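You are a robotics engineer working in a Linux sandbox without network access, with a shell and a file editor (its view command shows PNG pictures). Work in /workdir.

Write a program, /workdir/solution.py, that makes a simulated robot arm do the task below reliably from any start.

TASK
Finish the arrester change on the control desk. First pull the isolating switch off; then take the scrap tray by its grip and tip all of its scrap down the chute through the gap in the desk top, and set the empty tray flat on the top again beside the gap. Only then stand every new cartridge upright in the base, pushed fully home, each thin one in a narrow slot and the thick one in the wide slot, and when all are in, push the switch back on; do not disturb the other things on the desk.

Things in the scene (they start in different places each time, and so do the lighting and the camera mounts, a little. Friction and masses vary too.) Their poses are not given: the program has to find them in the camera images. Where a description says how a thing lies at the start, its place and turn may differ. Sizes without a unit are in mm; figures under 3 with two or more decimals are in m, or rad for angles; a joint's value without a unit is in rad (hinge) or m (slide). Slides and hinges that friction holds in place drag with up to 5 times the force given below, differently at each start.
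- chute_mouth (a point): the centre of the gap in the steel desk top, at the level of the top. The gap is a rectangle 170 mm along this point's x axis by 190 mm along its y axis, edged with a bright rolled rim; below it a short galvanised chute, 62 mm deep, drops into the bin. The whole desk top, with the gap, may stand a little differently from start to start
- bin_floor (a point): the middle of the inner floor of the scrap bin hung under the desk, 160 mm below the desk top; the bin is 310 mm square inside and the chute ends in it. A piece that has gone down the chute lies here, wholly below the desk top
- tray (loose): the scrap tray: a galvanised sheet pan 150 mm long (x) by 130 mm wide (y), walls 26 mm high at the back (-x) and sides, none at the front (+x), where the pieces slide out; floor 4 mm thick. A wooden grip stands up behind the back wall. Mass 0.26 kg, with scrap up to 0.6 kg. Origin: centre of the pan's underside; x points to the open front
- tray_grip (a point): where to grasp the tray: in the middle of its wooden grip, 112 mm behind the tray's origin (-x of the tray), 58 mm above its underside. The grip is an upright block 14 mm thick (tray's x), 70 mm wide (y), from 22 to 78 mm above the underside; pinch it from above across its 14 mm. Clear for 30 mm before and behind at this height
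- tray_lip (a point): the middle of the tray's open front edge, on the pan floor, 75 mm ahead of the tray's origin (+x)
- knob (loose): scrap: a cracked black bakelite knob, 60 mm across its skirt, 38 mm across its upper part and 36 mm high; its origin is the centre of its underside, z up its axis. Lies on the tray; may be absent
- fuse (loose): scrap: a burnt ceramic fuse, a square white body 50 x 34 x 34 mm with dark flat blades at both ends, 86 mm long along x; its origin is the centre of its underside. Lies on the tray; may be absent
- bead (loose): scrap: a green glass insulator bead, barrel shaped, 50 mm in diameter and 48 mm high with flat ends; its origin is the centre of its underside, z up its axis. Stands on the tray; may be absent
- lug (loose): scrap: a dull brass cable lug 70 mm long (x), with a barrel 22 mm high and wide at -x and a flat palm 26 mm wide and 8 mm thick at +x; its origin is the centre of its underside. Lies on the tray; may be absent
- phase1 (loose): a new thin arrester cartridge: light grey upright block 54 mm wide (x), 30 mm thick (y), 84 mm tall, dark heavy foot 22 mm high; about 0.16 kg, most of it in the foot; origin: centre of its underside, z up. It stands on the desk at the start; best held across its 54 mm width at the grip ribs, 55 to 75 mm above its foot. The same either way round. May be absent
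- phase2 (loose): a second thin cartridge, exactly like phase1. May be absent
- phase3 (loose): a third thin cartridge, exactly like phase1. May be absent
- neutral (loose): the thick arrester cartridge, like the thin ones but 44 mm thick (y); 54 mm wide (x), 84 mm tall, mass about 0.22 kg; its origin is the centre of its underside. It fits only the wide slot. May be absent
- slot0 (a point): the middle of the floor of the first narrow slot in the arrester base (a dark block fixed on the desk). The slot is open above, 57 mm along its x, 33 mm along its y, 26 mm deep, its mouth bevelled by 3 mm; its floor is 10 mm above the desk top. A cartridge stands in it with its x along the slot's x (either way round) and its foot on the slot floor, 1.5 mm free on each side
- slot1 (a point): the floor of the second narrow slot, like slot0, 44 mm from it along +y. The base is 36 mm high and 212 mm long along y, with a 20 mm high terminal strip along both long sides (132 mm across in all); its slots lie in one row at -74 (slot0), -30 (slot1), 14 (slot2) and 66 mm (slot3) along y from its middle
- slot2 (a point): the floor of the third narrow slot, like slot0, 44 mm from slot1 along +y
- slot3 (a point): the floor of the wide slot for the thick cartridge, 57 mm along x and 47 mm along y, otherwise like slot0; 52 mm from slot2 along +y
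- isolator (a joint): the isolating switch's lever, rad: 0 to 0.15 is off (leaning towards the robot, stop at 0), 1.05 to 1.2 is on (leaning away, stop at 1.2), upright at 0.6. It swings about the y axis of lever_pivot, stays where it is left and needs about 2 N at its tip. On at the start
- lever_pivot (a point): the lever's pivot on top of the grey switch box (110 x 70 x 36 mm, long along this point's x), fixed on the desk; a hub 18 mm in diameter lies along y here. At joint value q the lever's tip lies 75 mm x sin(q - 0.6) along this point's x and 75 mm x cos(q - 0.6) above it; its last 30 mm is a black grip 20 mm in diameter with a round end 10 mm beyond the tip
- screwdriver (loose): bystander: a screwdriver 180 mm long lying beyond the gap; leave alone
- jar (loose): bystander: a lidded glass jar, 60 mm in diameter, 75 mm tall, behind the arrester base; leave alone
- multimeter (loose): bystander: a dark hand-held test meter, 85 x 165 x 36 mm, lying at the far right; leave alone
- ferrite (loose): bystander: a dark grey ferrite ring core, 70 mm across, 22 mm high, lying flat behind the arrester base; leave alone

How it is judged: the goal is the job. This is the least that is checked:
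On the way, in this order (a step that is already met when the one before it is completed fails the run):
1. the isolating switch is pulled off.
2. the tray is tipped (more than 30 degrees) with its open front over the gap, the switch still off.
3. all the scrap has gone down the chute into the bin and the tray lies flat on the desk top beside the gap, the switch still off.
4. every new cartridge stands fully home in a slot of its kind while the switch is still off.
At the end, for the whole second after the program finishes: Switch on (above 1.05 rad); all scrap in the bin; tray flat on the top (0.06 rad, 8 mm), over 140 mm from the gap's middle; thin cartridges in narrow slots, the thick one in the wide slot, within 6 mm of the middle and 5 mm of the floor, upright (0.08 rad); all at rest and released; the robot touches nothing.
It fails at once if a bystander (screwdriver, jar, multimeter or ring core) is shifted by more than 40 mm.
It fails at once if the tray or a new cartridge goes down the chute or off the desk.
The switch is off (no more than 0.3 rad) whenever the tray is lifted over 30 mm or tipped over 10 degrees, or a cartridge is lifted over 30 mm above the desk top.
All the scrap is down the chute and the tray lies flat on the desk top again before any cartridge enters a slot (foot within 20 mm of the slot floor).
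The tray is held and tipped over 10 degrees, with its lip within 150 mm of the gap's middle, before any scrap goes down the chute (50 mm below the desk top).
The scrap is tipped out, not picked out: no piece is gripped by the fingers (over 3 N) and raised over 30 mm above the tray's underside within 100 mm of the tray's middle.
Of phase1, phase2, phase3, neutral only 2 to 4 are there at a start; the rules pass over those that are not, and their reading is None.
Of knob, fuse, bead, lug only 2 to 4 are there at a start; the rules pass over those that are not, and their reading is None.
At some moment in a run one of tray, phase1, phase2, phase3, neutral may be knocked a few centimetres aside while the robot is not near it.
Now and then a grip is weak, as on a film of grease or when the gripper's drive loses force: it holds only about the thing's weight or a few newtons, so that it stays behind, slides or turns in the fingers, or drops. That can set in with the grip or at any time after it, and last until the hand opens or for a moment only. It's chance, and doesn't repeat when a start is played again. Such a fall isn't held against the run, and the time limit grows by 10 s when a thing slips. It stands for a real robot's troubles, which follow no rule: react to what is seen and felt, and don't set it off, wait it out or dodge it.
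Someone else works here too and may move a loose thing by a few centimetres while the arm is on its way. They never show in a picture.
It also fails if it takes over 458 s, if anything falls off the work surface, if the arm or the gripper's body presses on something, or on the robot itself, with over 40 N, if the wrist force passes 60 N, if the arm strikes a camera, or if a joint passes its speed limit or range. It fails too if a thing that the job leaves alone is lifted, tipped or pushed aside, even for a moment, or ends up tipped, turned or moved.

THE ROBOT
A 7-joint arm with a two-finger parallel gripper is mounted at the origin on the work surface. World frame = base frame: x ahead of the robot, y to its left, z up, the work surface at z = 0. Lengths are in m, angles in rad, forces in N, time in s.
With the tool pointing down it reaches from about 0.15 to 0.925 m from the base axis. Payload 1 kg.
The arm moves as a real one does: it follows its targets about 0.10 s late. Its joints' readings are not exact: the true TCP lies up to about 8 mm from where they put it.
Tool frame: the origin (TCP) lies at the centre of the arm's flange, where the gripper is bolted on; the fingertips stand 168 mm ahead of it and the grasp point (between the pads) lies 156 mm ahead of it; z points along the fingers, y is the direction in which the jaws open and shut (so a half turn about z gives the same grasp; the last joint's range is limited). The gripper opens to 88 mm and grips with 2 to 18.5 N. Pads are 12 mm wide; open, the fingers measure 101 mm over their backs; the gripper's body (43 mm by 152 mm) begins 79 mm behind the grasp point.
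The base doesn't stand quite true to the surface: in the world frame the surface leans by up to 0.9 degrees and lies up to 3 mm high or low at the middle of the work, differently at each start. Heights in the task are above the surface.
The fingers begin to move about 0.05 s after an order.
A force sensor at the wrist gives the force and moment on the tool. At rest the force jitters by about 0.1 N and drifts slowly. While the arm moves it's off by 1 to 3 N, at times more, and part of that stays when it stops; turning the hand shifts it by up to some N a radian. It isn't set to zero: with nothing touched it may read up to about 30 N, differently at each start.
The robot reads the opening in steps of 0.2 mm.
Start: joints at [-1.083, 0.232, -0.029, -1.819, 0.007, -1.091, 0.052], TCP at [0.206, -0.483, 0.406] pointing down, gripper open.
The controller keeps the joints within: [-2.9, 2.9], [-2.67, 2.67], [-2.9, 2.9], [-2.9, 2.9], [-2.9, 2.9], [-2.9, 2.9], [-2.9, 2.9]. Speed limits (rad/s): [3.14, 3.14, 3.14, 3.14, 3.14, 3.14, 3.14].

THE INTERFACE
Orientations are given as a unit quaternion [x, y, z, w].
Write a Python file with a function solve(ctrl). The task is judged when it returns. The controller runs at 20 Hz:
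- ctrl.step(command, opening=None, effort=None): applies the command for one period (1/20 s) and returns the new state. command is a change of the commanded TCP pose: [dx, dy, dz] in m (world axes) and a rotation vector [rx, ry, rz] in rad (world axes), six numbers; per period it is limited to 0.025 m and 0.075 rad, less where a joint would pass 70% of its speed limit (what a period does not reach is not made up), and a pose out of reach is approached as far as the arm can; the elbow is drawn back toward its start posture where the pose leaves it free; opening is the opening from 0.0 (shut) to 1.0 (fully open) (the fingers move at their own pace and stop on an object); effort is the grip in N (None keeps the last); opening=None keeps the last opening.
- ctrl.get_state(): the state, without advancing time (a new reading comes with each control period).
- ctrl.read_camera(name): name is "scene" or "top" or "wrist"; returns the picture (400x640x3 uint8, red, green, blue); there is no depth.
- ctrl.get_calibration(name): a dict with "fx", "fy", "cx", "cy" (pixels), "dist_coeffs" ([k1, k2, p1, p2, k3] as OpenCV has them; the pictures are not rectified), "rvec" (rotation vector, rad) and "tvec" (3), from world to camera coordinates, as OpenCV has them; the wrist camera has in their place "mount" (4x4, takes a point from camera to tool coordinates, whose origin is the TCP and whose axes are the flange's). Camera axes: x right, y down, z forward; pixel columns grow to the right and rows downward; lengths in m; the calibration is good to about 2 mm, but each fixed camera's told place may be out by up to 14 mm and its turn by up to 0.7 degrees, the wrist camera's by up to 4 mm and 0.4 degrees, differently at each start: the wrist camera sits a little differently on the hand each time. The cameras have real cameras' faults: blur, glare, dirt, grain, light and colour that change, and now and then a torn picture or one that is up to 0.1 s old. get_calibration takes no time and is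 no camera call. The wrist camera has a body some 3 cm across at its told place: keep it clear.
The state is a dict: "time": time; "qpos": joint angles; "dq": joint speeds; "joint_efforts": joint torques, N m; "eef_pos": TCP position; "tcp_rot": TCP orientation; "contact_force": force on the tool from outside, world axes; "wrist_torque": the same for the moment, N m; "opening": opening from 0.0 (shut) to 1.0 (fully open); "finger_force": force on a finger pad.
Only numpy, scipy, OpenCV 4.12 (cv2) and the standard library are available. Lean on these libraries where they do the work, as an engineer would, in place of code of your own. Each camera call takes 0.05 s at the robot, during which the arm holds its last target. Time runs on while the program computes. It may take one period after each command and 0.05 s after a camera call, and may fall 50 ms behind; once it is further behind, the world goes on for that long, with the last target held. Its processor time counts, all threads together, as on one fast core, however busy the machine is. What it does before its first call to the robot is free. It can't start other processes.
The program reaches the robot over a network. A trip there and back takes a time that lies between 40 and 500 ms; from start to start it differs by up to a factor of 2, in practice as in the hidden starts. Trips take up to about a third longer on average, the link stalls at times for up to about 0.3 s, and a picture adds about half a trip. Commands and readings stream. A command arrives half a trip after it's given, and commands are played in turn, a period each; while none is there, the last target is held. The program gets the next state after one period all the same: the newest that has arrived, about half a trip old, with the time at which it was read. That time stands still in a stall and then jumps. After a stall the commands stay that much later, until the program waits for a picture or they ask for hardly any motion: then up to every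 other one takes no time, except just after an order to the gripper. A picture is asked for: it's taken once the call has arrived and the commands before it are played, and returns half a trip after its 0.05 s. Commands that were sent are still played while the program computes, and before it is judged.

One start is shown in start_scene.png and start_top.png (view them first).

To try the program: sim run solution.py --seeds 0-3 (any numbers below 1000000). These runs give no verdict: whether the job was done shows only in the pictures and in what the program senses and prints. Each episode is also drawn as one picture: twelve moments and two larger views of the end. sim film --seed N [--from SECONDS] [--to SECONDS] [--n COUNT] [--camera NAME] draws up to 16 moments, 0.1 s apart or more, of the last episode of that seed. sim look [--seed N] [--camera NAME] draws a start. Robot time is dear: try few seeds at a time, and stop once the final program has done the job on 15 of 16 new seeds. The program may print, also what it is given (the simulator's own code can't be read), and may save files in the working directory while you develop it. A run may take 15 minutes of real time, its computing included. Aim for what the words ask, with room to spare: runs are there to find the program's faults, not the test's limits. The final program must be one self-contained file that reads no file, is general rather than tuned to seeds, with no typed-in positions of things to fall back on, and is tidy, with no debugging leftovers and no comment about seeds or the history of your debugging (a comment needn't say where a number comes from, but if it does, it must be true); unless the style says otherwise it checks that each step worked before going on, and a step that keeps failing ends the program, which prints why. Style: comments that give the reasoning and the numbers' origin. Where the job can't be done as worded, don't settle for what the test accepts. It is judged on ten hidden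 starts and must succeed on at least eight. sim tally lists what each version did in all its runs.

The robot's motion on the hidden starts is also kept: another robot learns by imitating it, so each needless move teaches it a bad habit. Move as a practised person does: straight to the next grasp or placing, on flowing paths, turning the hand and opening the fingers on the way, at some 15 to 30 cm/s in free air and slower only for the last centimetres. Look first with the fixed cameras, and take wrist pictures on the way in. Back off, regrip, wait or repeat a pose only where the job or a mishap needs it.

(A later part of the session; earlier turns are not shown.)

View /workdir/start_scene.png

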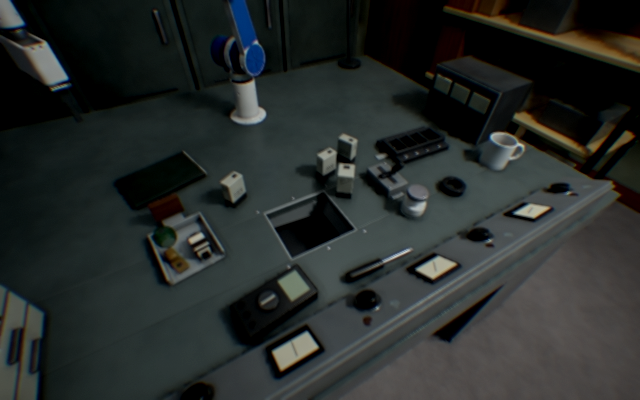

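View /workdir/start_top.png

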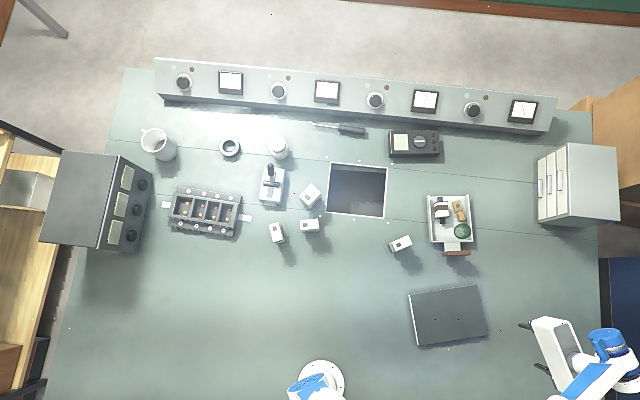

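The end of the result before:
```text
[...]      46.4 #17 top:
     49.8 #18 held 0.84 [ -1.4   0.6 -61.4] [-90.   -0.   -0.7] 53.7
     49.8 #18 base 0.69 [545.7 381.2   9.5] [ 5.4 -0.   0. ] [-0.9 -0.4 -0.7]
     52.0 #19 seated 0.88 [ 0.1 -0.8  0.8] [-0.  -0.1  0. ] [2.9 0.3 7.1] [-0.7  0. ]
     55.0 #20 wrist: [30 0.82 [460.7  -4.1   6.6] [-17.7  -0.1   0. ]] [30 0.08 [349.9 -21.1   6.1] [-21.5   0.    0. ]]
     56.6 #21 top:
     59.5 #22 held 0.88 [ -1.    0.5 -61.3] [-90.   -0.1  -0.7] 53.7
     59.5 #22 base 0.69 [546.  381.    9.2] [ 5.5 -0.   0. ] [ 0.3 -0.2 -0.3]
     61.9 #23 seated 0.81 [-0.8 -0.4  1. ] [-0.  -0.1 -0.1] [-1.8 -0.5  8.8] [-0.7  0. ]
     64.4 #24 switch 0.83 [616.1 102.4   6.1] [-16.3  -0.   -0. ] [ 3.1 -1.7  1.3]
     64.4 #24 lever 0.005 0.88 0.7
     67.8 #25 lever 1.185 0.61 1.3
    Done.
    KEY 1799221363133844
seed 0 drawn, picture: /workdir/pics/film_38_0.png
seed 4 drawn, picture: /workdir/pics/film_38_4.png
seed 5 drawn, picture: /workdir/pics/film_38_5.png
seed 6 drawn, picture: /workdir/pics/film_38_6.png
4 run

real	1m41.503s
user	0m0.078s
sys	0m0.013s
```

```bash
cd /workdir; cat > dev/ins.py <<'E'
from off import *
import re
s=sys.argv[1]; r=run(s)
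for i in map(int,sys.argv[2:]):
    L=[l for l in r['log'] if f' #{i} ' in l]; num=lambda l:[float(x) for x in re.findall(r'-?\d+\.\d*',l[l.index('['):])]
    h=P(*num([l for l in L if ' held ' in l][0])[:6]); b=P(*num([l for l in L if ' base ' in l][0])[:6])
    k0=r['pics'][i][3]; k1=r['pics'][i+1][3]; f0=r['pics'][i][2]['contact_force']; m0=r['pics'][i][2]['wrist_torque']; last=-1
    print('--',i,L)
    for st in [r['pics'][i][2]]+[x[3] for x in r['steps'][k0:k1]]+[r['pics'][i+1][2]]:
        H=rigid(Rotation.from_quat(st['tcp_rot']).as_rotvec(),st['eef_pos'])@FLANGE_TO_HAND; p=(inv(b)@H@h)[:3,3]*1e3
        p[1]-=min(SLOT_Y,key=lambda y:abs(y-p[1])); p[2]-=10
        if st['time']-last>0.09 and (p[2]<33 or last<0): print(f"{st['time']:.2f}",p.round(1),(st['contact_force']-f0).round(1),((st['wrist_torque']-m0)*100).round(0),round(st['finger_force'],1)); last=st['time']
E
cd dev; python3 ins.py 0 10; python3 ins.py 4 10 14 18; python3 ins.py 5 10; cd ..;  python3 dev/show.py 4 10 11 18 19; cp pics/a.png pics/b.png; python3 dev/show.py 0 10 11 12 13
```

View /workdir/pics/b.png

View /workdir/pics/a.png

```text
-- 10 [' 28.4 #10 held 0.84 [ -1.4   0.4 -62.1] [90.  -0.1  0.9] 53.7', ' 28.4 #10 base 0.84 [549.9 396.9  11.7] [3.7 0.  0.2] [ 2.4 -1.6  2.9]']
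28.36 [-2.2  2.7 46.4] [0. 0. 0.] [0. 0. 0.] 18.5
29.34 [-1.  -1.  30.6] [-0.2  0.4  0.3] [2. 1. 1.] 14.0
29.47 [-1.1 -1.2 26. ] [-0.8  0.3  5.4] [-6.  9. -0.] 14.0
29.57 [-0.2  0.1 25.5] [-2.5  0.5 10.8] [-5. 41. -2.] 14.0
29.68 [ 0.3  2.7 24.2] [-3.8  2.  14.7] [19. 68. -4.] 14.0
29.80 [ 0.5  6.8 21.5] [-5.3  4.8 18.1] [ 64. 101.  -6.] 14.0
29.90 [ 0.6 10.  18.2] [-5.7  6.3 17.8] [ 94. 122.  -7.] 14.0
30.43 [ 0.6 15.4  8.4] [-3.5  7.8 16.7] [127.  74.  -9.] 14.0
-- 10 [' 27.4 #10 held 0.84 [  0.4   0.6 -60.9] [90.1  0.1  0.8] 53.7', ' 27.4 #10 base 0.79 [415.  321.3   6.9] [ 8.9 -0.1 -0. ] [-2.5 -2.4  2.3]']
27.43 [ 2.5  1.8 48.2] [0. 0. 0.] [0. 0. 0.] 18.5
28.41 [-1.  -1.  32.7] [-0.2 -0.1  0.9] [-3.  1.  2.] 14.0
28.51 [-1.3 -1.2 28.2] [-0.7 -0.3 -0.3] [-2.  0. -0.] 14.0
28.60 [-0.9 -0.2 26.5] [-3.3 -0.1 13.2] [-17.  73.  -3.] 14.0
28.70 [ 0.8  2.5 25.3] [-3.2  1.4 16.4] [22. 66. -2.] 14.0
28.83 [ 1.8  6.5 22.8] [-5.5  3.9 21.1] [ 67. 111.   0.] 14.0
29.48 [ 2.  15.8  8. ] [-6.1 10.1 20.4] [177. 128.  -2.] 14.0
-- 14 [' 37.3 #14 shifted? 0.43 0.83 [  4.7   0.5 -37.8] [90.1 -0.   1. ]', ' 37.3 #14 held 0.83 [  4.7   0.5 -37.8] [90.1 -0.   1. ] 53.7', ' 37.3 #14 base 0.85 [414.7 321.5   6.4] [ 8.9 -0.   0. ] [ 0.2 -0.6 -0.9]']
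37.27 [-1.8 18.8 74.8] [0. 0. 0.] [0. 0. 0.] 18.5
40.48 [-2.9 -1.2 32.2] [-0.3 -0.2 -0.1] [36. 10. -8.] 14.0
40.58 [-1.9 -1.4 29.8] [0.2 0.1 0.4] [35.  4. -8.] 14.0
40.69 [-1.1 -1.8 26.6] [0.2 0.4 0.3] [36.  5. -9.] 14.0
40.79 [-1.2 -1.9 23.1] [-0.3  0.5  0.5] [46.  7. -9.] 14.0
40.97 [-1.3 -1.7 16.9] [0.7 1.7 0.9] [ 55.  -6. -12.] 14.0
41.07 [-1.3 -1.6 12.5] [0.6 1.3 0.1] [ 61.  -7. -14.] 14.0
41.17 [-1.3 -1.5  7.8] [0.8 2.3 1.1] [ 70. -13. -15.] 14.0
41.86 [-1.3 -1.2  1.4] [-5.  -1.1 23.5] [  9. 136.  -4.] 18.8
-- 18 [' 49.7 #18 held 0.85 [ -0.9   0.6 -61.2] [90.  -0.   0.8] 53.7', ' 49.7 #18 base 0.77 [414.2 321.4   6.4] [ 8.9 -0.   0. ] [-0.5 -0.1 -0. ]']
49.73 [-0.5 -1.2 50.2] [0. 0. 0.] [0. 0. 0.] 18.5
50.67 [-1.4 -1.5 32.5] [-0.  -0.6 -0.3] [-3.  1.  1.] 14.0
50.78 [-0.9 -1.  28.4] [-0.2 -0.4 -0. ] [-2.  2. -0.] 14.0
50.92 [-1.1 -1.1 23.7] [-0.1  0.3 -0. ] [-1. -0. -0.] 14.0
51.05 [-1.1 -1.1 19.4] [ 0.2 -0.3  0.3] [-2.  1.  0.] 14.0
51.16 [-1.1 -1.1 15.3] [ 0.  -0.1  0.5] [-2. -0. -0.] 14.0
51.27 [-1.1 -1.1 10.4] [-0.6  0.5  0. ] [-0. -0. -1.] 14.0
51.37 [-1.1 -1.   6. ] [-1.5  1.  11.3] [ 5. 55. -4.] 14.0
51.99 [2.3 0.6 5. ] [-6.9 -3.3 32. ] [-53. 160.   2.] 14.1
-- 10 [' 31.2 #10 held 0.94 [ -0.7   0.6 -62. ] [-90.1   0.   -0.1] 53.7', ' 31.2 #10 base 0.94 [496.6 430.6   9.2] [-1.6 -0.1  0.1] [ 1.7 -1.1  7.8]']
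31.23 [-2.2  0.2 42.6] [0. 0. 0.] [0. 0. 0.] 18.5
32.14 [-0.6 -0.2 32.2] [ 0.3 -0.5 -0.1] [-2.  1.  1.] 14.0
32.27 [-1.1 -0.7 26.3] [ 0.4  0.6 -0.3] [-1. -2.  0.] 14.0
32.39 [-1.1 -0.6 22.5] [ 0.2  0.2 -0.3] [-0.  0. -1.] 14.0
32.49 [-1.1 -0.6 19.3] [0.2 0.2 0.4] [-2.  2.  0.] 14.0
32.60 [-1.1 -0.7 15.1] [0.2 0.2 0.3] [-2.  0.  0.] 14.0
32.70 [-1.2 -0.8 10.7] [-0.   0.2 -0.1] [-0. -1.  0.] 14.0
32.86 [-1.3 -0.8  4.1] [ 0.6 -0.1 -0.7] [-3. -1.  2.] 14.0
33.38 [-0.7 -0.5  0.5] [-0.7 -0.7  7.4] [-14.  11.  -1.] 14.0
```

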